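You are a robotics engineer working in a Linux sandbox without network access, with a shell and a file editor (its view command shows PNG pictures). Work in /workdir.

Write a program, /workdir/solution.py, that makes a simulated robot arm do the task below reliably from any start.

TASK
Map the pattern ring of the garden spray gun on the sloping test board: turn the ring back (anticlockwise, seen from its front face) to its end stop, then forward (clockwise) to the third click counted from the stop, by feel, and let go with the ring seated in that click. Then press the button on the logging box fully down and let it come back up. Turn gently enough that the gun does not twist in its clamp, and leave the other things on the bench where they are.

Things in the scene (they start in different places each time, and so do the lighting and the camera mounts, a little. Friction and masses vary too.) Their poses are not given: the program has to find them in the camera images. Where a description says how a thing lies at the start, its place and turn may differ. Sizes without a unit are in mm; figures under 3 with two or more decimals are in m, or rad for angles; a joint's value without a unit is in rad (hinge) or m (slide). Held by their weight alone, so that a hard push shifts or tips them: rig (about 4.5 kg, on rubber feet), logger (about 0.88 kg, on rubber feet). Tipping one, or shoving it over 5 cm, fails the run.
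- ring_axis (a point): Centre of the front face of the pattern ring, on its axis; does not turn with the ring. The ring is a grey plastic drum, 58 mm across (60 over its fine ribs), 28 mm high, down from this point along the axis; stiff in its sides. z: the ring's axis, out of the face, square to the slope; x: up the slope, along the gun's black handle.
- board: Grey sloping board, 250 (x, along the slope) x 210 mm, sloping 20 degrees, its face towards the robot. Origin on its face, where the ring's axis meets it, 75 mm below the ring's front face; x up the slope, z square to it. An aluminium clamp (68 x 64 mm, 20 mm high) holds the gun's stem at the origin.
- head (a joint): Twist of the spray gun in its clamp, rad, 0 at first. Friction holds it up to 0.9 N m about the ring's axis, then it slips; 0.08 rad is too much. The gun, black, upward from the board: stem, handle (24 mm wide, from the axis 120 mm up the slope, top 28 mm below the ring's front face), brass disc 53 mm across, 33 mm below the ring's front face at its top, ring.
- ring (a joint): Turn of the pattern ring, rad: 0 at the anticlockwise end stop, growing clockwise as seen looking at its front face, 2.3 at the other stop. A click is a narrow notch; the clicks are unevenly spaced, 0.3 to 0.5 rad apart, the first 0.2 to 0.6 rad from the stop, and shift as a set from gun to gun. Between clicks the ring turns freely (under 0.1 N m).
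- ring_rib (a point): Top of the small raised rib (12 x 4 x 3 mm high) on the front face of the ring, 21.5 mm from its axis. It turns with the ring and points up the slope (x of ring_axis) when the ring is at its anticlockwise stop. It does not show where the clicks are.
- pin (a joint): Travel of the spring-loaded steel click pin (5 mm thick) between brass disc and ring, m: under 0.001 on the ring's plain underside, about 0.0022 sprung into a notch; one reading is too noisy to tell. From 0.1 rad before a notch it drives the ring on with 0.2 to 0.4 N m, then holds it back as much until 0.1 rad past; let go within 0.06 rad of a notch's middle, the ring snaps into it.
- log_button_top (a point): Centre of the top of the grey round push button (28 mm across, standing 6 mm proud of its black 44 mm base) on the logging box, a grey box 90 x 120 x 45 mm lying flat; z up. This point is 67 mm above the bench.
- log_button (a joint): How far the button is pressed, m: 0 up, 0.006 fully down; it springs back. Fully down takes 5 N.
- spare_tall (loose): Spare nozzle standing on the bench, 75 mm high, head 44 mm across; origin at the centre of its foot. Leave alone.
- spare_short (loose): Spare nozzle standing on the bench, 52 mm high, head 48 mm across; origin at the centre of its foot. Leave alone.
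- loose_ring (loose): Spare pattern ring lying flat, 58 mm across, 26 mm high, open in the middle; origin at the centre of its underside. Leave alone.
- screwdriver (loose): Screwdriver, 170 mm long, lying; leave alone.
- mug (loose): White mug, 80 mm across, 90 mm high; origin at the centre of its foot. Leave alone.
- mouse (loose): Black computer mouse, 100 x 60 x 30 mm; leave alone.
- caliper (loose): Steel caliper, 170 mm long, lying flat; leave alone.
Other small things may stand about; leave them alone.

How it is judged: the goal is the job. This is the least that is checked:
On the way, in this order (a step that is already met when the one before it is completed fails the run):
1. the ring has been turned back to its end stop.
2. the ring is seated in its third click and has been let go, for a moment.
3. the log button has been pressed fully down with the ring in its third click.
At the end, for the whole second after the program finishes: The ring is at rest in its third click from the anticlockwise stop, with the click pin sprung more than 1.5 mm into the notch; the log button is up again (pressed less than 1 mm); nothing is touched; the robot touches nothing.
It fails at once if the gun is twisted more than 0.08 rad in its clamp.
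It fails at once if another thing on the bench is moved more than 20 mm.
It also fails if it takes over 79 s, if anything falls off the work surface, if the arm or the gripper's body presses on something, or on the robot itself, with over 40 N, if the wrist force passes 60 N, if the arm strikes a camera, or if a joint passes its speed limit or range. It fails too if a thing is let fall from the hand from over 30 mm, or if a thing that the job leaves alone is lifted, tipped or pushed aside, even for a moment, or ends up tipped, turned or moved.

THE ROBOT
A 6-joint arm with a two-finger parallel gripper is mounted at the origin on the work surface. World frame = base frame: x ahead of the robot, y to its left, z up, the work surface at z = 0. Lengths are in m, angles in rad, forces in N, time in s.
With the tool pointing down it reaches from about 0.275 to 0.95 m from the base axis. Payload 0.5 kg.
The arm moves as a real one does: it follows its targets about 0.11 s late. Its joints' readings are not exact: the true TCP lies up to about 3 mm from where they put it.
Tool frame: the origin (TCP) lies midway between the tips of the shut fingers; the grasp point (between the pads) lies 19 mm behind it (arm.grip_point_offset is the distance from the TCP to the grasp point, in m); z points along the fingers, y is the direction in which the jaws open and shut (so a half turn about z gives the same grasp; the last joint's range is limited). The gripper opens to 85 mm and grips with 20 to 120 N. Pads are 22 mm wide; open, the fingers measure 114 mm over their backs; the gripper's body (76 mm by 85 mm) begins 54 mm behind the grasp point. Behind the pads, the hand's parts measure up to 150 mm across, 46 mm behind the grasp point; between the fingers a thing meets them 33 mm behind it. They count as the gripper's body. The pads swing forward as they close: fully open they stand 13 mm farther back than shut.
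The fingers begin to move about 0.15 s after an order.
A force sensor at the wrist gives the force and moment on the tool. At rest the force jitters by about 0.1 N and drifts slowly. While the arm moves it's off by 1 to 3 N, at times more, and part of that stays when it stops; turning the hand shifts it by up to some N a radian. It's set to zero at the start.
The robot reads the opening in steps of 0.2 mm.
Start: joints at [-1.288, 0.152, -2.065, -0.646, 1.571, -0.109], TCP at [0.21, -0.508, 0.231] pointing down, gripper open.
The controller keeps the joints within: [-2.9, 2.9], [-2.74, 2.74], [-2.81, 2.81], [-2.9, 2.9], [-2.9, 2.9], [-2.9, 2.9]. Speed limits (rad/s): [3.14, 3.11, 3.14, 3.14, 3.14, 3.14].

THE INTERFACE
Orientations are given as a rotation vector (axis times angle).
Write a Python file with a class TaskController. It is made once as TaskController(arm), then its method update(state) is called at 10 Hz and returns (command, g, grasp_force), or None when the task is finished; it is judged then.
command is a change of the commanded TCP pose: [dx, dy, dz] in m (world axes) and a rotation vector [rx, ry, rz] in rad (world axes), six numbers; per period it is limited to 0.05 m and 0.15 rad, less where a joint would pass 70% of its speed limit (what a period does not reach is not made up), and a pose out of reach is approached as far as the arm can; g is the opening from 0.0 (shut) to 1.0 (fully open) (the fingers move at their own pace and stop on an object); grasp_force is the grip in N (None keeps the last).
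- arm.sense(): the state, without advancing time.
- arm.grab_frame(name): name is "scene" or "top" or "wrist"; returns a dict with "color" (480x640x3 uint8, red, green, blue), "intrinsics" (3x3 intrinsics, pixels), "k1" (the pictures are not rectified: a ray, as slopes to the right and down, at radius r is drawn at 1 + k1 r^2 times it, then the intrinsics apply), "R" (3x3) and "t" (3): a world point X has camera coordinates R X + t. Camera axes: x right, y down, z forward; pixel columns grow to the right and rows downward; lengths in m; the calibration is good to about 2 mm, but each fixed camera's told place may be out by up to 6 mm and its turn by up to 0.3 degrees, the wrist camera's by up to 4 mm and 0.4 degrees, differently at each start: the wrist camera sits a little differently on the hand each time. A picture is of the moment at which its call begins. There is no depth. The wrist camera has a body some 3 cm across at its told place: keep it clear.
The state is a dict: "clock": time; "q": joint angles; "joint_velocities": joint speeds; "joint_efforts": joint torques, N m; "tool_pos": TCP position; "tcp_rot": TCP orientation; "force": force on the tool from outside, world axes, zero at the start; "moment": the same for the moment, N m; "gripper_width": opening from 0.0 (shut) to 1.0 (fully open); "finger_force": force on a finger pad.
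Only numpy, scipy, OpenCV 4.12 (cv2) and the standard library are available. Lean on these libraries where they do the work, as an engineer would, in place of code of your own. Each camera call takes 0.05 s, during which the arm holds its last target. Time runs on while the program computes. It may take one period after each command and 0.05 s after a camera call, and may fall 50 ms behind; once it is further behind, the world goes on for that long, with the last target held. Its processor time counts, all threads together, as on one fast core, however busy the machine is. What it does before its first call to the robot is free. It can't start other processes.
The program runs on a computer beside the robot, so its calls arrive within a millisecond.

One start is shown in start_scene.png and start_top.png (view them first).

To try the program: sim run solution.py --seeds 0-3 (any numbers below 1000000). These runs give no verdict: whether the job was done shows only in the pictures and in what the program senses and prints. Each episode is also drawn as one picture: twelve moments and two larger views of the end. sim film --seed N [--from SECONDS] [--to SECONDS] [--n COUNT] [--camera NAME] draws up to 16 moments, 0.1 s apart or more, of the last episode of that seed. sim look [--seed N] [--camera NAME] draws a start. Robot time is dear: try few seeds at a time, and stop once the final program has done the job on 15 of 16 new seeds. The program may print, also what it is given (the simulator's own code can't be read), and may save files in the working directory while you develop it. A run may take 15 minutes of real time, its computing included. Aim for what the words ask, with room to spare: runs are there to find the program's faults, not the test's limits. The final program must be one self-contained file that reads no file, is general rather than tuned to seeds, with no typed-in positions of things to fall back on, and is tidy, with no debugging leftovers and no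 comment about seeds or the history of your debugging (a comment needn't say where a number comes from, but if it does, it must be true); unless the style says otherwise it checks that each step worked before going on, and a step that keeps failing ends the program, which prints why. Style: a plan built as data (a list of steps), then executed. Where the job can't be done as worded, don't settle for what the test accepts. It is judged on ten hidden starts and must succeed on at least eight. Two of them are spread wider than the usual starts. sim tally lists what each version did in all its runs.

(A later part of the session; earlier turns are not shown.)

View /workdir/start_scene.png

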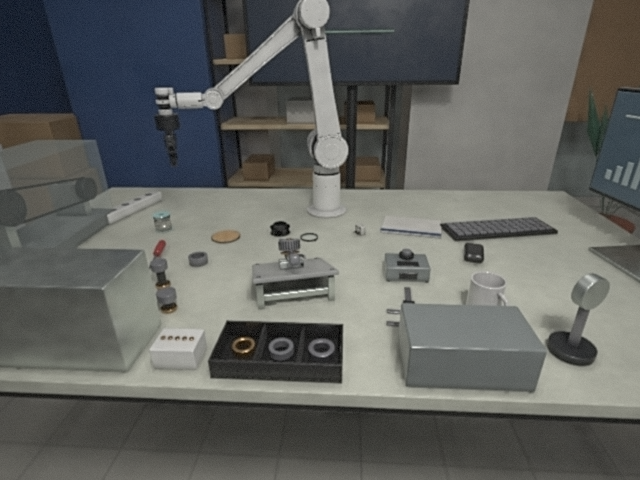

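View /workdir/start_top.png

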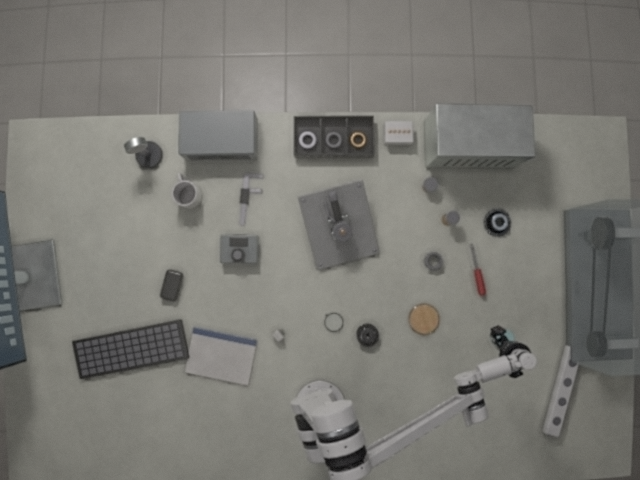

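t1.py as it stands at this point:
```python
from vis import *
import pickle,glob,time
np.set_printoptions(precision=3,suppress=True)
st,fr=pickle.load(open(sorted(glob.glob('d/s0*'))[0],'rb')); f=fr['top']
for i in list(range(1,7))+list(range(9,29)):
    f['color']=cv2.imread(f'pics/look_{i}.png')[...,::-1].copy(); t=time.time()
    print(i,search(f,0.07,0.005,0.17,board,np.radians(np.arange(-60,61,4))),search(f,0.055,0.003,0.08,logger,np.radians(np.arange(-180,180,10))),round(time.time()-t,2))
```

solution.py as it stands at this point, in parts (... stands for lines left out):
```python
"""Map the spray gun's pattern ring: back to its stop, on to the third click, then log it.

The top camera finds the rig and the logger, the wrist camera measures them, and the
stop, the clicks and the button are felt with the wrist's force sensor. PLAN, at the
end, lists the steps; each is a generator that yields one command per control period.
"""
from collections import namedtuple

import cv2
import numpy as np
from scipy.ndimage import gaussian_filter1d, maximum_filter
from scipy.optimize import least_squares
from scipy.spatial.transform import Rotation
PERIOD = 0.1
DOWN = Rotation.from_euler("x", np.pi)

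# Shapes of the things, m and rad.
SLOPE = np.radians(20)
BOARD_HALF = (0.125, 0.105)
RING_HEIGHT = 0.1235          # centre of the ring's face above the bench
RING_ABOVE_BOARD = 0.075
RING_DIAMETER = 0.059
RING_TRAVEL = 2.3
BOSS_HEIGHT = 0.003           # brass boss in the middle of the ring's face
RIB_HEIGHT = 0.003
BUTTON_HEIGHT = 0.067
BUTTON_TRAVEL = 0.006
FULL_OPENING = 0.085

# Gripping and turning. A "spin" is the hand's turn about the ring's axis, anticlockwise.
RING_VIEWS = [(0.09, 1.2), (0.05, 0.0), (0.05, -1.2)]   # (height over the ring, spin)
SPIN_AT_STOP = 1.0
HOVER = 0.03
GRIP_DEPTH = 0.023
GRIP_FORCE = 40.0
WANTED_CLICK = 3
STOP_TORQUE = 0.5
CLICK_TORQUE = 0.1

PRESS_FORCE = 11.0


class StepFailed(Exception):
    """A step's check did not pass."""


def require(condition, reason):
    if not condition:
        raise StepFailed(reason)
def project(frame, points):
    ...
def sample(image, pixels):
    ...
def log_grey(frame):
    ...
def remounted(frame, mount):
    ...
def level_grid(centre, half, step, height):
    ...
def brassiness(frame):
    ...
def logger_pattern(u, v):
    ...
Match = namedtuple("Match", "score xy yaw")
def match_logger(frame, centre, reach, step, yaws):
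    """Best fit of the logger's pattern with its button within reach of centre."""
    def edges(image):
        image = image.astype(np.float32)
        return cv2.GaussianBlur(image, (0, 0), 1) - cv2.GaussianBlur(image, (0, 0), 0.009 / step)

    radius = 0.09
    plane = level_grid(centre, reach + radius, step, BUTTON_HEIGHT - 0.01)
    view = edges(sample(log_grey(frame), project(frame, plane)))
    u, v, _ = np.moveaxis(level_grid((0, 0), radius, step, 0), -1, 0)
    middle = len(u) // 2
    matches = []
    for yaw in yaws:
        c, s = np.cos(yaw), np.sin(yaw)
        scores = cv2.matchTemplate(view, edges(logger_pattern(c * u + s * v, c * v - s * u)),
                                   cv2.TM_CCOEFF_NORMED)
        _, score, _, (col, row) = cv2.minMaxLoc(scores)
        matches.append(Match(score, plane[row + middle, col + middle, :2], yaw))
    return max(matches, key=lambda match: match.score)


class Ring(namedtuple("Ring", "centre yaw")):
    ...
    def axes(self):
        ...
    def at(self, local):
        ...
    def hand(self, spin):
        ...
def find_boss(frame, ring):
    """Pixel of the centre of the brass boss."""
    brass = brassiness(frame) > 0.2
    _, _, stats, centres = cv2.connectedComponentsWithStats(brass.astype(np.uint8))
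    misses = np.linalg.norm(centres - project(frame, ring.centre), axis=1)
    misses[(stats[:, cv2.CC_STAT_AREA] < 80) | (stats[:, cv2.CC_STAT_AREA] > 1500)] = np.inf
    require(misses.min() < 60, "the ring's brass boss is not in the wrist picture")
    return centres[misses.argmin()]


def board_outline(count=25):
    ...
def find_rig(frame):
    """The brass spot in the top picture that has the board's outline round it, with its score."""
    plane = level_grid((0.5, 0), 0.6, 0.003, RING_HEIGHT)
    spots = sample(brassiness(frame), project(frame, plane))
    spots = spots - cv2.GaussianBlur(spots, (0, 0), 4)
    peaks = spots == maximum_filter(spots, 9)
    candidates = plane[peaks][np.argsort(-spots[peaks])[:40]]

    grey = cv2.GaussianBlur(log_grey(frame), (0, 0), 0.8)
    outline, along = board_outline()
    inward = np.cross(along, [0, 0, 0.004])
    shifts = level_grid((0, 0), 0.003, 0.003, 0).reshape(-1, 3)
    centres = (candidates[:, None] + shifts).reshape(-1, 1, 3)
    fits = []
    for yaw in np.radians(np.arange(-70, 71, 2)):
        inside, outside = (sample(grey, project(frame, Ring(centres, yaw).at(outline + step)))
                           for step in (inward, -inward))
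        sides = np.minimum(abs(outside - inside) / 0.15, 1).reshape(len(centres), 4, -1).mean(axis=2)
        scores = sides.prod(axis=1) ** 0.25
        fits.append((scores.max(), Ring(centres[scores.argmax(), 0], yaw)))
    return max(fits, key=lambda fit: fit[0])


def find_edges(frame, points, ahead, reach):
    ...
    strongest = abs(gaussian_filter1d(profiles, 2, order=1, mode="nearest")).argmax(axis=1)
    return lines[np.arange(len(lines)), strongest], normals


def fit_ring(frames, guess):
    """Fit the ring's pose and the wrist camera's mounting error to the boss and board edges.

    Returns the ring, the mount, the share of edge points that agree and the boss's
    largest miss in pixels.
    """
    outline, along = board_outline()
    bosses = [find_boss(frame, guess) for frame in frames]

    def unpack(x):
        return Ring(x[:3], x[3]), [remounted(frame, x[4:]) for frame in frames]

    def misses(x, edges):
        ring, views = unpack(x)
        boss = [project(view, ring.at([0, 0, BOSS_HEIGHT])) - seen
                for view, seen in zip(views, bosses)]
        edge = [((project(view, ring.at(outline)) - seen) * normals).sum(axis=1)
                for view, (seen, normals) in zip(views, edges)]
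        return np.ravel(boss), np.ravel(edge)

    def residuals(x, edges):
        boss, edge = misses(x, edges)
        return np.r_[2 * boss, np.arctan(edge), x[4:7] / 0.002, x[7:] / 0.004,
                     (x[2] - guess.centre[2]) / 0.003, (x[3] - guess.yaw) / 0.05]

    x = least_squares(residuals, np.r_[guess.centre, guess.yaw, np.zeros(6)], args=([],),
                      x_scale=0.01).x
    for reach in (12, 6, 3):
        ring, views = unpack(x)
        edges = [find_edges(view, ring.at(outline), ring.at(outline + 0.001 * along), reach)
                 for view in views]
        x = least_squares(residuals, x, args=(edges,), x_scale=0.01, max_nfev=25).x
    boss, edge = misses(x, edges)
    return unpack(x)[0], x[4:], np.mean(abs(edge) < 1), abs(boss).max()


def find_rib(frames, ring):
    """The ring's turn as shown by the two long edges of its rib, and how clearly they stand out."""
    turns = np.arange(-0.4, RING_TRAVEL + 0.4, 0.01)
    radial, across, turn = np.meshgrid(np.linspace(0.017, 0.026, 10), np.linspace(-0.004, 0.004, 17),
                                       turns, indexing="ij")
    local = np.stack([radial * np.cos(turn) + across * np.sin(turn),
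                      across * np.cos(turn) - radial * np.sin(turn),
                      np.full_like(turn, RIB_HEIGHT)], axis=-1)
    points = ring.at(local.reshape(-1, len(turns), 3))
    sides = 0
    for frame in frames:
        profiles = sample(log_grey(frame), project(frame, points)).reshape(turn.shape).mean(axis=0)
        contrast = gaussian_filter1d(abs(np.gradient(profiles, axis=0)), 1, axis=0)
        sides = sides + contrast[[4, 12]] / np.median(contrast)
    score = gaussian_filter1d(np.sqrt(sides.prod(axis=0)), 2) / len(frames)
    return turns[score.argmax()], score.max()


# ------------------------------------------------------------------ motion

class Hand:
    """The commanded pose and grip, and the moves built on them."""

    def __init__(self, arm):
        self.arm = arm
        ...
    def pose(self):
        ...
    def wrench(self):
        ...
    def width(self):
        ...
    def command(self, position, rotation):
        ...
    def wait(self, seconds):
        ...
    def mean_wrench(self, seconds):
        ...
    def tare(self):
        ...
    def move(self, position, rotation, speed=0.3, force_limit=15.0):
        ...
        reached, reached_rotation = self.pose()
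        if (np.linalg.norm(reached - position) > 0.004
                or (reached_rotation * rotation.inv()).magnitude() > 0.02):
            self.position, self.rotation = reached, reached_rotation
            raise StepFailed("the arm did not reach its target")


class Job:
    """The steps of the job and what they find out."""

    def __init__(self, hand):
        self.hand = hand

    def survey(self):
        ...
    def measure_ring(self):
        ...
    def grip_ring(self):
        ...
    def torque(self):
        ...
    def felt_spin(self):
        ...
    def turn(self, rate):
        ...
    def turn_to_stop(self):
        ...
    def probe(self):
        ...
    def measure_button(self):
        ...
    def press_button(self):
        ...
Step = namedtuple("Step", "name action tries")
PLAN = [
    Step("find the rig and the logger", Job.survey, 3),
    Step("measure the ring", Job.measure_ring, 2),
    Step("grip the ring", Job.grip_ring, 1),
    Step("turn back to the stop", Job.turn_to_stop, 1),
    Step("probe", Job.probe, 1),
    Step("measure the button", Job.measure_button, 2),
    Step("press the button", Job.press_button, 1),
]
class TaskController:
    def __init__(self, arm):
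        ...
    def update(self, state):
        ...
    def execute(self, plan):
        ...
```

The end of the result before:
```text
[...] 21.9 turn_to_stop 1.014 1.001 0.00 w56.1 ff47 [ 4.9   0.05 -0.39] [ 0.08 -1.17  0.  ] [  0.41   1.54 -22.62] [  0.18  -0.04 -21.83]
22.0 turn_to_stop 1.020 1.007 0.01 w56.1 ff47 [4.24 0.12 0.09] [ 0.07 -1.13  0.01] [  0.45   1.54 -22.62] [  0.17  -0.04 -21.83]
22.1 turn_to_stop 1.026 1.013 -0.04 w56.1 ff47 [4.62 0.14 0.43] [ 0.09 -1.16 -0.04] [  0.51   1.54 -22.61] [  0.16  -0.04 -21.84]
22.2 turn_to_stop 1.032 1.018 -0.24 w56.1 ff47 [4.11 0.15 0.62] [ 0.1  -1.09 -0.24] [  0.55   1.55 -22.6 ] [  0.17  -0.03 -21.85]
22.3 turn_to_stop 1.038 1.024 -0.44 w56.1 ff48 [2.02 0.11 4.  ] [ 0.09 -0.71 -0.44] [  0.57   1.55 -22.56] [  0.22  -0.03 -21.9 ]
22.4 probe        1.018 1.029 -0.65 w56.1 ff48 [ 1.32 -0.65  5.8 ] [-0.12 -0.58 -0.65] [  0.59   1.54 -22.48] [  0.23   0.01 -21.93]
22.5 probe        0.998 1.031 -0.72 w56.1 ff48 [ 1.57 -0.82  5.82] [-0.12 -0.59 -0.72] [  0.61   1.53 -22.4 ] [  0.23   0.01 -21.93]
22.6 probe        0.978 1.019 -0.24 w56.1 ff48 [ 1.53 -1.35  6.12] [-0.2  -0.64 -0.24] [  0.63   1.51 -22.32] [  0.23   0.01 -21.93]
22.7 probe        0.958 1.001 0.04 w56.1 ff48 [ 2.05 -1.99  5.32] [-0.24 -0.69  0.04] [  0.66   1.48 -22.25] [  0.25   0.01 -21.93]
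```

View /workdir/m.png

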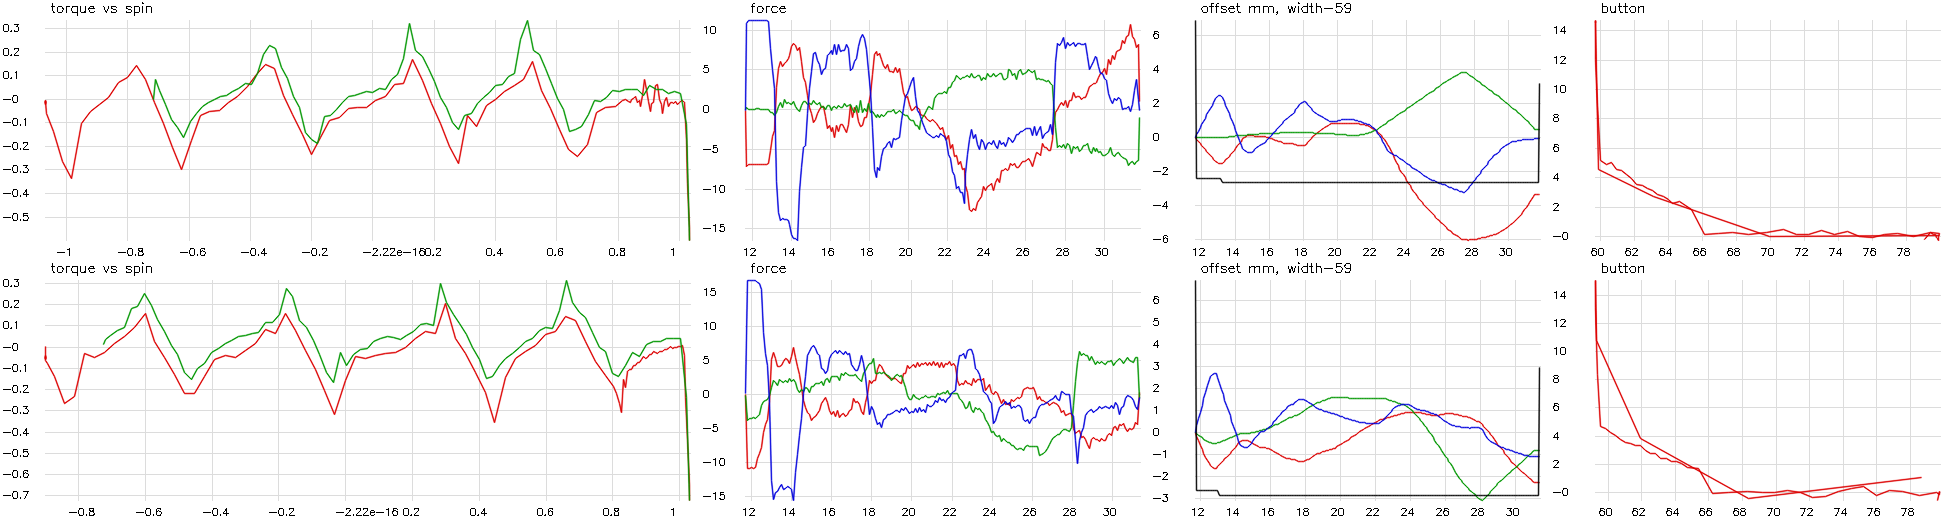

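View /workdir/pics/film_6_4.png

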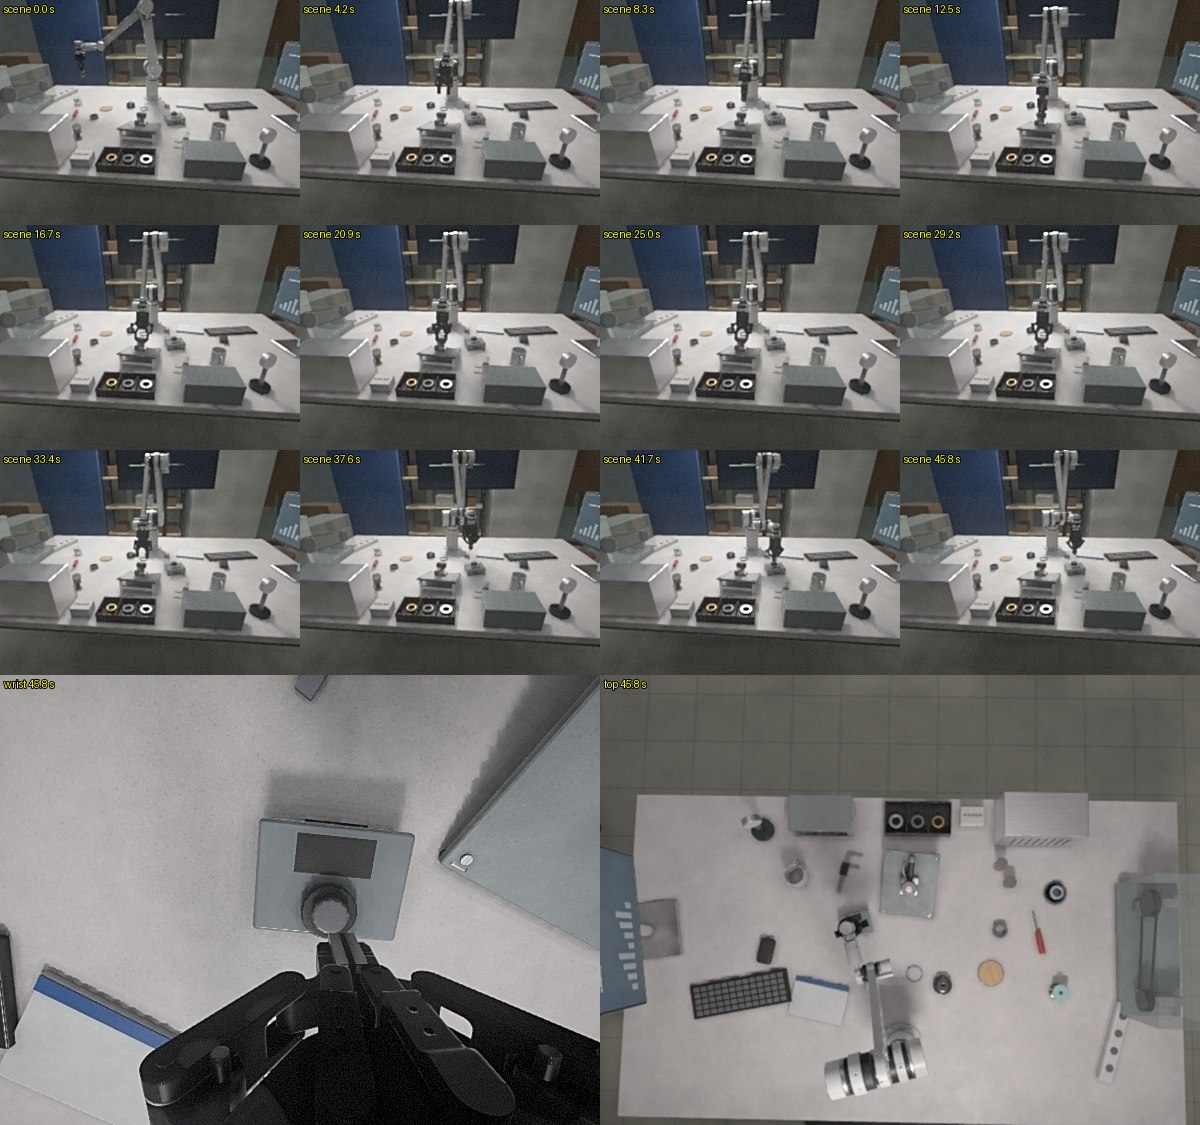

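```bash
cd /workdir; python3 - <<'E'
s=open('solution.py').read()
a=s.index('# Gripping and turning.'); b=s.index('class StepFailed')
s=s[:a]+'''# Gripping and turning. A "spin" is the hand's angle about the ring's axis, anticlockwise;
# a "turn" is the ring's angle from its stop, clockwise.
RING_VIEWS = [(0.09, 1.2), (0.05, 0.0), (0.05, -1.2)]   # (height over the ring, spin)
SPIN_AT_STOP = 1.0            # keeps the last joint near the middle of its range
HOVER = 0.03
GRIP_DEPTH = 0.023            # TCP below the ring's face; the fingertips clear the handle
GRIP_FORCE = 35.0
FORCE_LIMIT = 35.0            # on the hand while it holds the ring, N
TURN_RATE = 0.2               # rad/s
CREEP_RATE = 0.04             # within CREEP_ZONE of where the rib puts the stop
CREEP_ZONE = 0.14
STOP_TORQUE = 0.35            # N m; it is the stop if this much builds up within STOP_SPAN
STOP_SPAN = 0.015
TORQUE_LIMIT = 0.6            # more than any click, less than the clamp holds
CLICK_SWING = 0.2             # rise in torque from being driven on to being held back
CLICK_SPAN = 0.16
FIRST_CLICK = (0.2, 0.6)
CLICK_SPACING = (0.3, 0.5)
WANTED_CLICK = 3

# Pressing the button.
BUTTON_VIEW_HEIGHT = 0.19
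TOUCH_FORCE = 1.0
PRESS_FORCE = 9.0

ATTEMPTS = 3


'''+s[b:]
s=s.replace("RING_DIAMETER = 0.059","RING_DIAMETER = 0.058")
s=s.replace('''    """Pixel of the centre of the brass boss."""''','''    """Pixel of the centre of the brass boss, or NaNs if glare hides it."""''')
s=s.replace('''    require(misses.min() < 60, "the ring's brass boss is not in the wrist picture")
    return centres[misses.argmin()]''','''    return centres[misses.argmin()] if misses.min() < 50 else np.full(2, np.nan)''')
s=s.replace('''    Returns the ring, the mount, the share of edge points that agree and the boss's
    largest miss in pixels.
''','''    Returns the ring, the mount and the share of edge points that agree with the fit.
''')
s=s.replace('''    bosses = [find_boss(frame, guess) for frame in frames]
''','''    bosses = [find_boss(frame, guess) for frame in frames]
    require(np.isfinite(bosses).any(), "the ring's brass boss is not in the wrist pictures")
''')
s=s.replace("return np.ravel(boss), np.ravel(edge)","return np.nan_to_num(np.ravel(boss)), np.ravel(edge)")
s=s.replace("np.r_[2 * boss, np.arctan(edge)","np.r_[2 * np.arcsinh(boss), np.arctan(edge)")
s=s.replace('''    boss, edge = misses(x, edges)
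    return unpack(x)[0], x[4:], np.mean(abs(edge) < 1), abs(boss).max()''','''    return unpack(x)[0], x[4:], np.mean(abs(misses(x, edges)[1]) < 1.5)''')
a=s.index('class Job:')
s=s[:a]+'''# ------------------------------------------------------------------ the job

class Job:
    """The steps of the job and what they find out."""

    def __init__(self, hand):
        self.hand = hand
        self.ring = None          # Ring
        self.logger = None        # Match
        self.mount = None         # the wrist camera's mounting error
        self.spin = None          # commanded spin; None unless the fingers are round the ring
        self.stop_spin = None     # spin at the stop: first as seen, then as felt
        self.clicks = []          # turns at which clicks were felt

    def torque(self):
        """The ring's torque on the hand, anticlockwise."""
        return self.hand.wrench()[3:] @ self.ring.axes.apply([0, 0, 1])

    def felt_spin(self):
        return (self.ring.axes.inv() * self.hand.pose()[1] * DOWN.inv()).as_rotvec()[2]

    def rotate(self, rate):
        """One period of turning the held ring, anticlockwise."""
        self.spin += rate * PERIOD
        yield self.hand.command(self.hand.position, self.ring.hand(self.spin))
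        require(np.linalg.norm(self.hand.wrench()[:3]) < FORCE_LIMIT, "the ring pushes hard on the hand")
        require(abs(self.hand.width() - RING_DIAMETER) < 0.005, "the ring is not in the hand")

    def rotate_to(self, spin, rate):
        while abs(spin - self.spin) > 1e-4:
            yield from self.rotate(np.clip((spin - self.spin) / PERIOD, -rate, rate))

    def release(self):
        """Open the fingers and draw them back along the ring's axis, if they are round it."""
        if self.spin is not None:
            self.spin = None
            self.hand.opening = 1.0
            yield from self.hand.wait(0.8)
            yield from self.hand.move(self.ring.at([0, 0, HOVER]), self.hand.rotation, 0.1)

    def survey(self):
        yield from self.hand.wait(PERIOD)
        frame = self.hand.arm.grab_frame("top")
        score, self.ring = find_rig(frame)
        require(score > 0.45, "the test rig is not in the top picture")
        self.logger = match_logger(frame, (0.5, 0), 0.6, 0.003, np.radians(np.arange(-180, 180, 7.5)))
        require(self.logger.score > 0.35, "the logger is not in the top picture")

    def measure_ring(self):
        yield from self.release()
        frames = []
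        for height, spin in RING_VIEWS:
            yield from self.hand.move(self.ring.at([0, 0, height]), self.ring.hand(spin))
            frames.append(self.hand.arm.grab_frame("wrist"))
        ring, self.mount, agreement = fit_ring(frames, self.ring)
        require(agreement > 0.5, "the board's outline does not fit the wrist pictures")
        self.ring = ring
        self.start_turn, clarity = find_rib([remounted(frame, self.mount) for frame in frames], ring)
        require(clarity > 3, "the ring's rib cannot be made out")
        print(f"Ring at {ring.centre.round(4)}, {self.start_turn:.2f} rad from its stop.")

    def grip_ring(self):
        hand, ring = self.hand, self.ring
        spin = SPIN_AT_STOP - self.start_turn
        yield from hand.move(ring.at([0, 0, HOVER]), ring.hand(spin))
        self.spin = spin
        yield from hand.move(ring.at([0, 0, -GRIP_DEPTH]), ring.hand(spin), 0.06, 8.0)
        yield from hand.tare()
        hand.opening = 0.5
        yield from hand.wait(0.8)
        require(abs(hand.width() - RING_DIAMETER) < 0.005 and hand.state["finger_force"] > GRIP_FORCE / 2,
                "the fingers did not close on the ring")

    def turn_to_stop(self):
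        """Turn back until the torque rises far more steeply than it does at a click."""
        spins, resistances = [self.felt_spin()], [-self.torque()]
        while True:
            rate = TURN_RATE
            if self.spin > SPIN_AT_STOP - CREEP_ZONE:
                rate = CREEP_RATE
            if self.spin > SPIN_AT_STOP - CREEP_ZONE / 2 and resistances[-1] > 0.15:
                rate = CREEP_RATE / 2
            yield from self.rotate(rate)
            spins.append(self.felt_spin())
            resistances.append(-self.torque())
            before = np.interp(spins[-1] - STOP_SPAN, spins, resistances)
            if resistances[-1] - max(before, 0) > STOP_TORQUE or resistances[-1] > TORQUE_LIMIT:
                break
            require(self.spin < SPIN_AT_STOP + 0.25, "no stop was felt")
        self.stop_spin = spins[-1] - STOP_SPAN / 2
        yield from self.rotate_to(self.stop_spin - 0.05, 2 * TURN_RATE)
        require(abs(self.stop_spin - SPIN_AT_STOP) < 0.2, "the ring stuck short of its stop")

    def count_clicks(self):
        """Turn forward; a click is a swing from being driven on to being held back."""
        yield from self.hand.wait(0.2)
        self.clicks, trace = [], np.empty((0, 2))
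        while len(self.clicks) < WANTED_CLICK:
            yield from self.rotate(-TURN_RATE)
            turn, torque = self.stop_spin - self.felt_spin(), self.torque()
            trace = np.vstack([trace, (turn, torque)])
            last = self.clicks[-1] if self.clicks else 0.0
            nearest, farthest = CLICK_SPACING if self.clicks else FIRST_CLICK
            require(torque < TORQUE_LIMIT, "the ring jammed")
            require(turn - last < farthest + CLICK_SPAN, "a click was missed")
            recent = trace[trace[:, 0] > turn - CLICK_SPAN]
            ramp = recent[recent[:, 1].argmin():]
            if turn - last > CLICK_SPAN and torque > CLICK_SWING / 2 and torque - ramp[0, 1] > CLICK_SWING \\
                    and ramp[0, 0] > last + 0.05:
                middle = np.interp(np.median(trace[:, 1]), np.maximum.accumulate(ramp[:, 1]), ramp[:, 0])
                require(middle - last > nearest - 0.07, "two clicks were felt too close together")
                self.clicks.append(middle)
        print(f"Clicks at {np.round(self.clicks, 3)} rad from the stop.")

    def seat_ring(self):
        yield from self.rotate_to(self.stop_spin - self.clicks[-1], TURN_RATE)
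        yield from self.hand.wait(0.4)
        require(abs(self.torque()) < 0.15, "the ring does not rest in the middle of its click")

    def let_go(self):
        yield from self.release()
        height, spin = RING_VIEWS[-1]
        yield from self.hand.move(self.ring.at([0, 0, height]), self.ring.hand(spin))
        turn, _ = find_rib([remounted(self.hand.arm.grab_frame("wrist"), self.mount)], self.ring)
        print(f"Let go; the rib shows {turn:.2f} rad.")
        require(abs(turn - self.clicks[-1]) < CLICK_SPACING[0] * 0.6, "the ring is not where it was left")

    def measure_button(self):
        """Look at the logger with the wrist camera straight above its button."""
        hand = self.hand
        rotation = Rotation.from_euler("z", np.arctan2(self.logger.xy[1], self.logger.xy[0])) * DOWN
        frame = hand.arm.grab_frame("wrist")
        position, now = hand.pose()
        lens = (rotation * now.inv()).apply(-frame["R"].T @ frame["t"] - position)
        yield from hand.move(np.r_[self.logger.xy - lens[:2], BUTTON_VIEW_HEIGHT], rotation)
        match = match_logger(remounted(hand.arm.grab_frame("wrist"), self.mount), self.logger.xy,
                             0.03, 0.001, self.logger.yaw + np.radians(np.arange(-10, 11, 2.5)))
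        require(match.score > 0.4, "the logger is not in the wrist picture")
        self.logger = match

    def press_button(self):
        """Press with the shut fingertips until the button bottoms, and follow it back up."""
        hand = self.hand
        above = np.r_[self.logger.xy, BUTTON_HEIGHT + 0.01]
        hand.opening = 0.0
        yield from hand.move(above, hand.rotation, 0.15)
        yield from hand.tare()
        top = above[2]
        while hand.wrench()[2] < PRESS_FORCE and hand.position[2] > BUTTON_HEIGHT - BUTTON_TRAVEL - 0.008:
            free = hand.wrench()[2] < TOUCH_FORCE
            if free:
                top = hand.pose()[0][2]
            yield hand.command(hand.position - [0, 0, (0.008 if free else 0.003) * PERIOD], hand.rotation)
        pressed = (yield from hand.mean_wrench(0.4))[2]
        travel = top - hand.pose()[0][2]
        yield from hand.move(np.r_[self.logger.xy, top - BUTTON_TRAVEL / 2], hand.rotation, force_limit=40)
        spring = hand.wrench()[2]
        yield from hand.move(above + [0, 0, 0.04], hand.rotation, 0.1)
        print(f"Button pressed {1000 * travel:.1f} mm with {pressed:.1f} N.")
        require(pressed > 0.8 * PRESS_FORCE and travel > 0.8 * BUTTON_TRAVEL, "the button did not go fully down")
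        require(spring > TOUCH_FORCE, "the button did not come back up")


# A step that fails sends the job back to the step that does `fallback`.
Step = namedtuple("Step", "name action fallback")

PLAN = [
    Step("find the rig and the logger", Job.survey, Job.survey),
    Step("measure the ring", Job.measure_ring, Job.measure_ring),
    Step("grip the ring", Job.grip_ring, Job.measure_ring),
    Step("turn back to the stop", Job.turn_to_stop, Job.measure_ring),
    Step("count the clicks", Job.count_clicks, Job.turn_to_stop),
    Step("seat the ring", Job.seat_ring, Job.turn_to_stop),
    Step("let go of the ring", Job.let_go, Job.measure_ring),
    Step("measure the button", Job.measure_button, Job.measure_button),
    Step("press the button", Job.press_button, Job.measure_button),
]


class TaskController:
    def __init__(self, arm):
        self.hand = Hand(arm)
        self.job = Job(self.hand)
        self.commands = self.execute(PLAN)

    def update(self, state):
        self.hand.state = state
        return next(self.commands, None)

    def execute(self, plan):
        actions = [step.action for step in plan]
        failures = Counter()
        index = 0
        while index < len(plan):
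            step = plan[index]
            try:
                yield from step.action(self.job)
                index += 1
            except StepFailed as failure:
                print(f"Step '{step.name}' failed: {failure}.")
                failures[step] += 1
                if failures[step] == ATTEMPTS:
                    print("Giving up.")
                    with suppress(StepFailed):
                        yield from self.job.release()
                    return
                index = actions.index(step.fallback)
        print("Done.")
'''
s=s.replace("from collections import namedtuple","from collections import Counter, namedtuple\nfrom contextlib import suppress")
s=s.replace("        self.stop_spin = None     # spin at the stop: first as seen, then as felt\n","        self.start_turn = None    # the ring's turn before it is gripped, as seen\n        self.stop_spin = None     # spin at which the stop was felt\n")
open('solution.py','w').write(s)
E
sed -i 's/-59/-57/g' plot.py
cat solution.py tail.txt > dbg.py; sim run dbg.py --seeds 1,2,5,7; python3 plot.py 4
```

View /workdir/m.png

```text
seed 1: ran (48.45 s, 0.5 s of it while the program computed)
  peaks (forces smoothed over 0.04 s; joint_speed as a share of its limit): {'wrist_N': 25.24, 'joint_speed': 0.36}
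  printed:
    Ring at [ 0.5966 -0.0206  0.1232], 1.81 rad from its stop.
    Clicks at [0.535 0.916 1.388] rad from the stop.
    Let go; the rib shows 1.37 rad.
    Button pressed 6.0 mm with 12.8 N.
    Done.
    /workdir/d/run_1799219497257980950.pkl
seed 2: ran (47.48 s, 0.53 s of it while the program computed)
  peaks (forces smoothed over 0.04 s; joint_speed as a share of its limit): {'wrist_N': 16.97, 'joint_speed': 0.35}
  printed:
    Ring at [ 0.4836 -0.1335  0.1226], 1.63 rad from its stop.
    Clicks at [0.345 0.726 1.202] rad from the stop.
    Let go; the rib shows 1.19 rad.
    Button pressed 6.9 mm with 10.6 N.
    Done.
    /workdir/d/run_1799219493045382231.pkl
seed 5: ran (46.38 s, 0.53 s of it while the program computed)
  peaks (forces smoothed over 0.04 s; joint_speed as a share of its limit): {'wrist_N': 17.61, 'joint_speed': 0.36}
  printed:
    Ring at [ 0.5859 -0.025   0.1216], 1.53 rad from its stop.
    Clicks at [0.227 0.623 1.096] rad from the stop.
    Let go; the rib shows 1.08 rad.
    Button pressed 6.3 mm with 11.6 N.
    Done.
    /workdir/d/run_1799219493186900023.pkl
seed 7: ran (48.98 s, 0.53 s of it while the program computed)
  peaks (forces smoothed over 0.04 s; joint_speed as a share of its limit): {'wrist_N': 22.19, 'joint_speed': 0.36}
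  printed:
    Ring at [ 0.6115 -0.0332  0.1231], 2.07 rad from its stop.
    Clicks at [0.402 0.783 1.254] rad from the stop.
    Let go; the rib shows 1.42 rad.
    Button pressed 6.5 mm with 13.1 N.
    Done.
    /workdir/d/run_1799219496520191694.pkl
seed 1 drawn, picture: /workdir/pics/film_10_1.png
seed 2 drawn, picture: /workdir/pics/film_10_2.png
seed 5 drawn, picture: /workdir/pics/film_10_5.png
seed 7 drawn, picture: /workdir/pics/film_10_7.png
4 run
```

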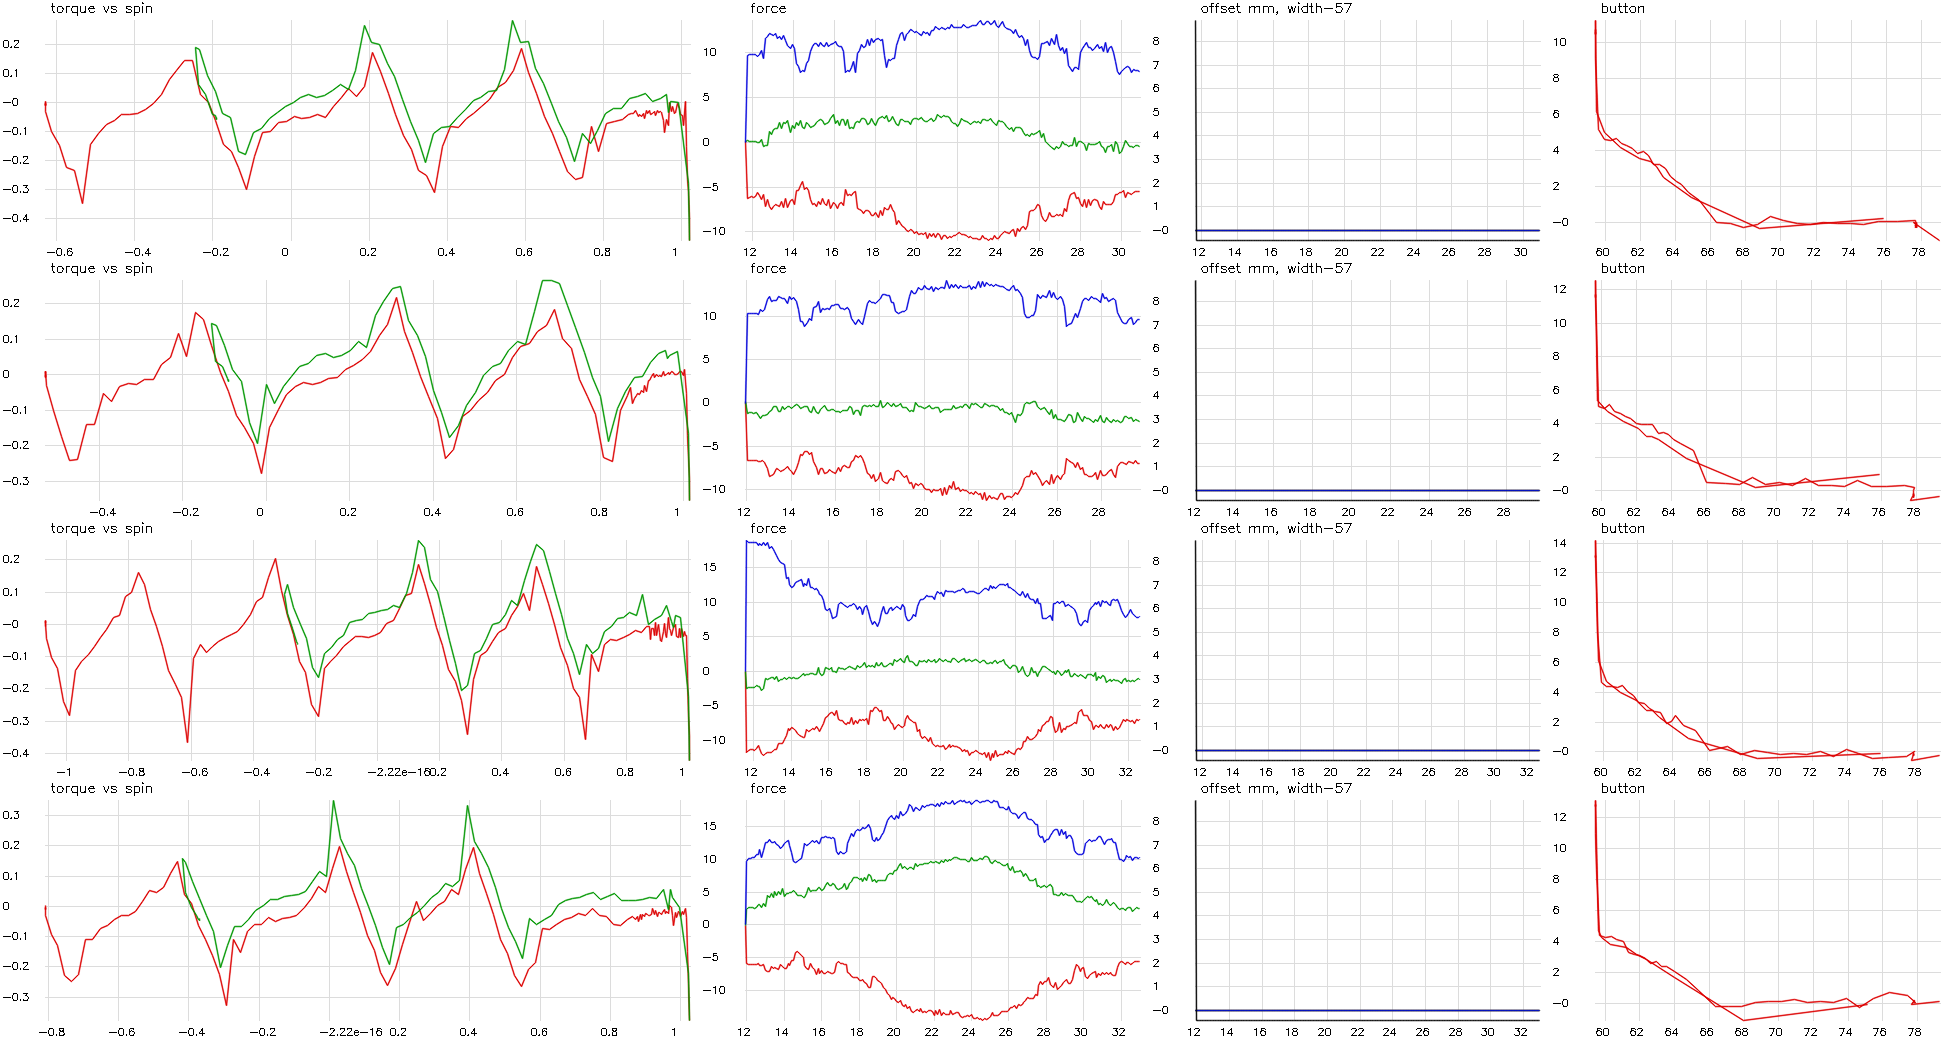

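```bash
cd /workdir; cat > t4.py <<'E'
from solution import *
import pickle,glob,sys
np.set_printoptions(precision=3,suppress=True,linewidth=170)
rows=[]
for p in sorted(glob.glob('d/run_*'))[-int(sys.argv[1]):]:
    D=pickle.load(open(p,'rb')); F=[f for n,f in D['frames']]; L=D['log']
    sc,g=find_rig(F[0]); ring,m,ag=fit_ring(F[1:4],g); V=[remounted(f,m) for f in F[1:5]]
    T=[r for r in L if 'tq' in r and r['gripper_width']<.8]; stop=max(r['felt'] for r in T)-0.01; end=stop-T[-1]['felt']
    shift=find_boss(V[3],ring)-find_boss(V[2],ring)
    o,al=board_outline(); e=[find_edges(v,ring.at(o),ring.at(o+.001*al),4) for v in V[2:]]; de=np.median(((e[1][0]-e[0][0])*e[0][1]).sum(1).reshape(4,-1),axis=1)
    q=np.array([r['q'] for r in L])
    print(p[-10:-4],ring.centre,f'rig {sc:.2f} agree {ag:.2f} start {stop-T[0]["felt"]:.2f} end {end:.2f} tq {min(r["tq"] for r in T):.2f} {T[-1]["tq"]:.2f} q3 {q[:,2].min():.2f} q6 {abs(q[:,5]).max():.2f}',np.array(find_rib(V[:3],ring)),np.array(find_rib(V[3:],ring)),'boss',shift,'edges',de)
    gr=np.arange(-0.045,0.045,0.0004); X,Y=np.meshgrid(-gr,-gr,indexing='ij'); ims=[]
    for k,v in enumerate(V):
        im=sample(v['color'],project(v,ring.at(np.dstack([X,Y,0*X+0.003]))))[...,::-1].copy(); a=end if k==3 else stop-T[0]['felt']
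        cv2.line(im,*[(int(112.5+r*np.sin(a)),int(112.5-r*np.cos(a))) for r in (80,100)],(0,0,255)); ims.append(im)
    rows.append(np.hstack(ims))
if len(rows)%2: rows.append(rows[0]*0)
cv2.imwrite('m.png',np.vstack([np.hstack(rows[i:i+2]) for i in range(0,len(rows),2)]))
E
python3 t4.py 4
```

View /workdir/m.png

```text
382231 [ 0.484 -0.134  0.123] rig 0.88 agree 0.89 start 1.64 end 1.20 tq -0.47 -0.05 q3 -2.52 q6 1.30 [ 1.63  16.269] [ 1.19  21.133] boss [-6.862 -8.399] edges [ 7.454  4.033 -6.931 -3.475]
900023 [ 0.586 -0.025  0.122] rig 0.82 agree 0.79 start 1.53 end 1.09 tq -0.35 -0.01 q3 -2.47 q6 1.24 [ 1.53  17.447] [ 1.08  26.557] boss [1.629 3.11 ] edges [-0.352 -0.643  2.647  2.251]
191694 [ 0.612 -0.033  0.123] rig 0.89 agree 0.85 start 2.06 end 1.25 tq -0.42 -0.06 q3 -2.41 q6 1.23 [ 2.07 16.3 ] [ 1.42 34.65] boss [-5.346  0.338] edges [ 3.64  -1.548 -3.124  0.685]
980950 [ 0.597 -0.021  0.123] rig 0.75 agree 0.90 start 1.83 end 1.39 tq -0.38 -0.04 q3 -2.43 q6 1.67 [ 1.81  12.991] [ 1.37  23.535] boss [ 1.887 13.643] edges [-4.101 -9.11   5.392  7.889]
```

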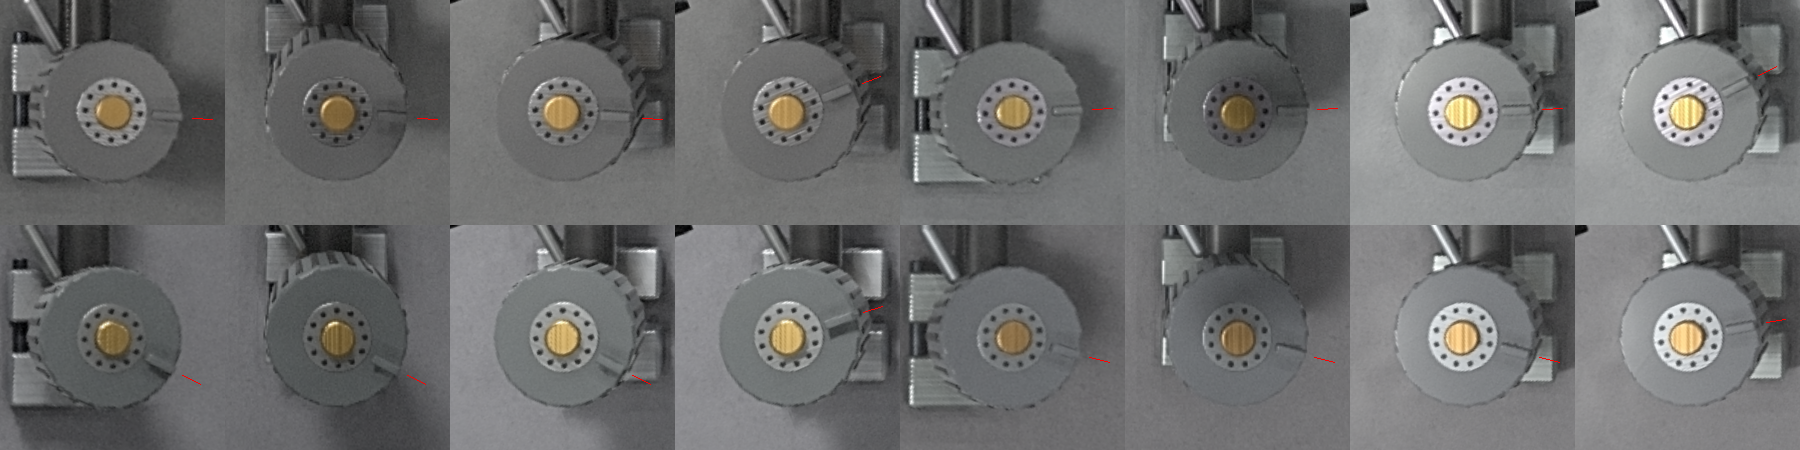

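```bash
cd /workdir; cat > t5.py <<'E'
from solution import *
import pickle,glob,sys
np.set_printoptions(precision=3,suppress=True,linewidth=170)
for p in sorted(glob.glob('d/run_*'))[-4:]:
    D=pickle.load(open(p,'rb')); F=[f for n,f in D['frames']]; L=D['log']
    sc,g=find_rig(F[0]); ring,m,ag=fit_ring(F[1:4],g); V=[remounted(f,m) for f in F[1:5]]
    T=[r for r in L if 'tq' in r and r['gripper_width']<.8]; stop=max(r['felt'] for r in T)-0.01; end=stop-T[-1]['felt']; st=stop-T[0]['felt']
    r,a=np.meshgrid(np.arange(0.009,0.0131,0.0005),np.linspace(0,2*np.pi,180,endpoint=False),indexing='ij')
    for k,v in enumerate(V):
        pr=sample(log_grey(v),project(v,ring.at(np.dstack([r*np.cos(a),-r*np.sin(a),0*r+0.001]))))
        S=np.fft.rfft(-pr,axis=1)/180; n=abs(S[4,6:]).argmax()+6; t=end if k==3 else st
        print(n,abs(S[:,n]),round(np.angle(np.conj(S[2:7,n].sum())*np.exp(-1j*n*t))/n,3))
E
python3 t5.py
```

```text
12 [0.017 0.039 0.113 0.195 0.232 0.211 0.146 0.062 0.017] 0.0
12 [0.009 0.027 0.082 0.143 0.181 0.169 0.125 0.059 0.013] 0.001
12 [0.012 0.038 0.089 0.163 0.208 0.195 0.134 0.066 0.019] -0.002
12 [0.016 0.038 0.1   0.162 0.204 0.202 0.143 0.065 0.017] -0.001
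12 [0.008 0.046 0.106 0.178 0.197 0.181 0.119 0.053 0.005] 0.0
12 [0.004 0.032 0.095 0.166 0.191 0.181 0.125 0.045 0.004] 0.002
12 [0.003 0.025 0.089 0.197 0.263 0.234 0.126 0.03  0.007] -0.003
12 [0.007 0.033 0.102 0.204 0.268 0.233 0.121 0.027 0.01 ] -0.002
12 [0.003 0.027 0.102 0.169 0.2   0.173 0.12  0.047 0.01 ] 0.002
12 [0.008 0.05  0.113 0.141 0.142 0.131 0.114 0.072 0.026] 0.002
12 [0.004 0.032 0.094 0.164 0.21  0.2   0.136 0.062 0.005] 0.005
12 [0.006 0.025 0.092 0.181 0.233 0.211 0.133 0.051 0.004] 0.0
12 [0.009 0.036 0.082 0.137 0.156 0.144 0.095 0.045 0.009] -0.001
12 [0.001 0.022 0.076 0.149 0.182 0.166 0.107 0.041 0.005] 0.0
12 [0.007 0.022 0.086 0.172 0.222 0.193 0.115 0.043 0.002] 0.001
12 [0.003 0.035 0.094 0.163 0.201 0.176 0.106 0.039 0.003] 0.002
```

```bash
cd /workdir; python3 - <<'E'
s=open('solution.py').read()
a=s.index('def find_rib'); b=s.index('# ------------------------------------------------------------------ motion')
s=s[:a]+'''def read_turn(frames, ring):
    """The ring's turn as seen in wrist frames.

    The circle of spray holes gives it closely, but only up to their pitch; the two long
    edges of the rib, which lies in line with a hole, tell which hole is meant.
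    """
    def brightness(frame, radial, across, turn, height):
        local = np.stack([radial * np.cos(turn) + across * np.sin(turn),
                          across * np.cos(turn) - radial * np.sin(turn),
                          np.full_like(turn, height)], axis=-1)
        pixels = project(frame, ring.at(local.reshape(1, -1, 3)))
        return sample(log_grey(frame), pixels).reshape(turn.shape)

    radial, turn = np.meshgrid(HOLE_CIRCLE + np.linspace(-0.001, 0.001, 5),
                               np.linspace(0, 2 * np.pi, 180, endpoint=False))
    holes = np.mean([-brightness(frame, radial, 0, turn, 0.001) * np.exp(1j * HOLES * turn)
                     for frame in frames])
    require(abs(holes) > 0.03, "the ring's spray holes cannot be made out")
    turns = (np.angle(holes) + 2 * np.pi * np.arange(HOLES)) / HOLES
    turns = turns[(turns > -0.1) & (turns < RING_TRAVEL + 0.1)]

    grid = np.meshgrid(np.linspace(0.017, 0.026, 10), np.linspace(-0.004, 0.004, 17), turns, indexing="ij")
    profiles = np.array([brightness(frame, *grid, RIB_HEIGHT).mean(axis=0) for frame in frames])
    contrast = gaussian_filter1d(abs(np.gradient(profiles, axis=1)).sum(axis=0), 1, axis=0)
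    sides = contrast[np.isclose(abs(grid[1][0, :, 0]), RIB_WIDTH / 2)]
    scores = np.sqrt(sides.prod(axis=0))
    require(scores.max() > 1.5 * np.sort(scores)[-2], "the ring's rib cannot be made out")
    return turns[scores.argmax()]


# ------------------------------------------------------------------ feel

def felt_click(trace, last):
    """The middle of the click that the ring is just leaving, or None.

    trace holds rows of (turn, torque against the turn) and last is the previous click.
    A click is a swing from being driven on to being held back; in its middle only the
    ring's friction is left.
    """
    turn, torque = trace[-1]
    recent = trace[trace[:, 0] > max(turn - CLICK_SPAN, last + CLICK_SPAN / 2)]
    if len(recent) == 0 or torque < CLICK_SWING / 2 or torque - recent[:, 1].min() < CLICK_SWING:
        return None
    turns, torques = recent[recent[:, 1].argmin():].T
    return np.interp(np.median(trace[:, 1]), np.maximum.accumulate(torques), turns)


'''+s[b:]
s=s.replace("RIB_HEIGHT = 0.003\n","HOLES = 12                    # spray holes round the boss\nHOLE_CIRCLE = 0.011           # radius\nRIB_HEIGHT = 0.003\nRIB_WIDTH = 0.004\n")
s=s.replace('''        self.start_turn, clarity = find_rib([remounted(frame, self.mount) for frame in frames], ring)
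        require(clarity > 3, "the ring's rib cannot be made out")
''','''        self.start_turn = read_turn([remounted(frame, self.mount) for frame in frames], ring)
''')
s=s.replace("turn, _ = find_rib([","turn = read_turn([")
s=s.replace('print(f"Let go; the rib shows {turn:.2f} rad.")','print(f"Let go; the ring is seen at {turn:.3f} rad.")')
s=s.replace("< CLICK_SPACING[0] * 0.6,","< 0.05,")
s=s.replace("where the rib puts the stop","where the pictures put the stop").replace("CREEP_ZONE = 0.14","CREEP_ZONE = 0.09")
a=s.index("            rate = TURN_RATE\n"); b=s.index("            yield from self.rotate(rate)")
s=s[:a]+'''            if self.spin < SPIN_AT_STOP - CREEP_ZONE:
                rate = TURN_RATE
            else:
                rate = CREEP_RATE if resistances[-1] < 0.15 else CREEP_RATE / 2
'''+s[b:]
s=s.replace('''SPIN_AT_STOP + 0.25, "no stop''','''SPIN_AT_STOP + 2 * CREEP_ZONE, "no stop''')
s=s.replace('''require(abs(self.stop_spin - SPIN_AT_STOP) < 0.2, "the ring stuck short of its stop")''','''require(self.stop_spin > SPIN_AT_STOP - CREEP_ZONE, "the ring stuck short of its stop")
        print(f"Stop felt with {resistances[-1]:.2f} N m, {self.stop_spin - SPIN_AT_STOP:+.3f} rad from where it was expected.")''')
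a=s.index("            recent = trace[trace[:, 0] > turn - CLICK_SPAN]"); b=s.index("                require(middle - last")
s=s[:a]+'''            middle = felt_click(trace, last)
            if middle is not None:
'''+s[b:]
s=s.replace('''"""Turn forward; a click is a swing from being driven on to being held back."""''','''"""Turn forward from the stop until the wanted click has been felt."""''')
s=s.replace('''        print(f"Stop felt with {resistances[-1]:.2f} N m, {self.stop_spin - SPIN_AT_STOP:+.3f} rad from where it was expected.")''','''        print(f"Stop felt with {resistances[-1]:.2f} N m, "
              f"{self.stop_spin - SPIN_AT_STOP:+.3f} rad from where it was expected.")''')
open('solution.py','w').write(s)
E
cat > t6.py <<'E'
import pickle,glob,sys
src=open('solution.py').read().replace("    return turns[scores.argmax()]","    return round(turns[scores.argmax()],3),round(float(scores.max()/np.sort(scores)[-2]),1),round(abs(holes),2)").replace("return max(matches, key=lambda match: match.score)","return sorted(matches,key=lambda m:-m.score)").replace("return max(fits, key=lambda fit: fit[0])","return sorted(fits,key=lambda m:-m[0])").replace("require(scores.max() > 1.5","require(scores.max() > 0.5")
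exec(src)
np.set_printoptions(precision=3,suppress=True,linewidth=170,legacy='1.25')
def margins(f):
    R=find_rig(f); M=match_logger(f,(0.5,0),0.6,0.003,np.radians(np.arange(-180,180,7.5)))
    return np.array([R[0][0],max([r[0] for r in R if np.linalg.norm(r[1].centre-R[0][1].centre)>.03],default=0),M[0].score,max([m.score for m in M if np.linalg.norm(m.xy-M[0].xy)>.03],default=0)])
for p in sorted(glob.glob('d/run_*'))[-int(sys.argv[1]):]:
    D=pickle.load(open(p,'rb')); F=[f for n,f in D['frames']]; L=D['log']
    sc,g=find_rig(F[0])[0]; ring,m,ag=fit_ring(F[1:4],g); V=[remounted(f,m) for f in F[1:5]]
    T=[r for r in L if 'tq' in r and r['gripper_width']<.8 and r['step'] in('turn_to_stop','count_clicks','probe','seat_ring')]; k=np.argmax([r['felt'] for r in T]); stop=T[k]['felt']-0.01
    tr=np.array([(stop-r['felt'],r['tq']) for r in T[k:] if stop-r['felt']>0.05]); cl=[]
    for i in range(1,len(tr)):
        c=felt_click(tr[:i+1],cl[-1] if cl else 0)
        if c is not None: cl.append(c)
    print(read_turn(V[:3],ring),read_turn(V[3:],ring) if T[-1]['step']!='probe' else '',np.array(cl),margins(F[0]),round(ag,2),'tq %.2f'%min(r['tq'] for r in T))
if len(sys.argv)>2:
  f=F[0]
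  for i in list(range(1,7))+list(range(9,29)):
    f['color']=cv2.imread(f'pics/look_{i}.png')[...,::-1].copy(); print(i,margins(f))
E
python3 t6.py 6 1
```

```text
(2.089, 30.3, 0.16)  [0.429 0.812 1.288] [0.557 0.489 0.784 0.   ] 0.76 tq -0.60
(1.91, 10.5, 0.16)  [0.262 0.646 1.118 1.551] [0.699 0.491 0.628 0.349] 0.74 tq -0.72
(1.641, 10.5, 0.16) (1.2, 20.0, 0.16) [0.342 0.723 1.199] [0.883 0.4   0.709 0.394] 0.89 tq -0.47
(1.534, 14.9, 0.16) (1.092, 19.2, 0.19) [0.224 0.619 1.092] [0.815 0.513 0.502 0.437] 0.79 tq -0.35
(2.068, 16.4, 0.15) (1.252, 18.3, 0.17) [0.4   0.781 1.252] [0.887 0.565 0.812 0.   ] 0.85 tq -0.42
(1.827, 6.9, 0.14) (1.389, 23.0, 0.15) [0.533 0.913 1.386] [0.745 0.488 0.753 0.411] 0.9 tq -0.38
1 [0.669 0.492 0.616 0.356]
2 [0.74  0.54  0.754 0.417]
3 [0.901 0.446 0.672 0.385]
4 [0.892 0.488 0.66  0.347]
5 [0.568 0.428 0.767 0.   ]
6 [0.826 0.497 0.501 0.431]
9 [0.584 0.436 0.756 0.395]
10 [0.85  0.585 0.814 0.   ]
11 [0.707 0.458 0.754 0.491]
12 [0.725 0.517 0.723 0.355]
13 [0.701 0.491 0.557 0.527]
14 [0.734 0.435 0.725 0.451]
15 [0.786 0.426 0.708 0.352]
16 [0.823 0.483 0.541 0.455]
17 [0.953 0.535 0.665 0.327]
18 [0.889 0.463 0.747 0.353]
19 [0.746 0.413 0.821 0.411]
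20 [0.692 0.424 0.619 0.406]
21 [0.828 0.473 0.789 0.   ]
22 [0.906 0.432 0.786 0.407]
23 [0.842 0.485 0.78  0.   ]
24 [0.927 0.524 0.591 0.468]
25 [0.84  0.561 0.699 0.369]
26 [0.967 0.449 0.756 0.   ]
27 [0.81  0.444 0.657 0.409]
28 [0.878 0.385 0.667 0.371]
```

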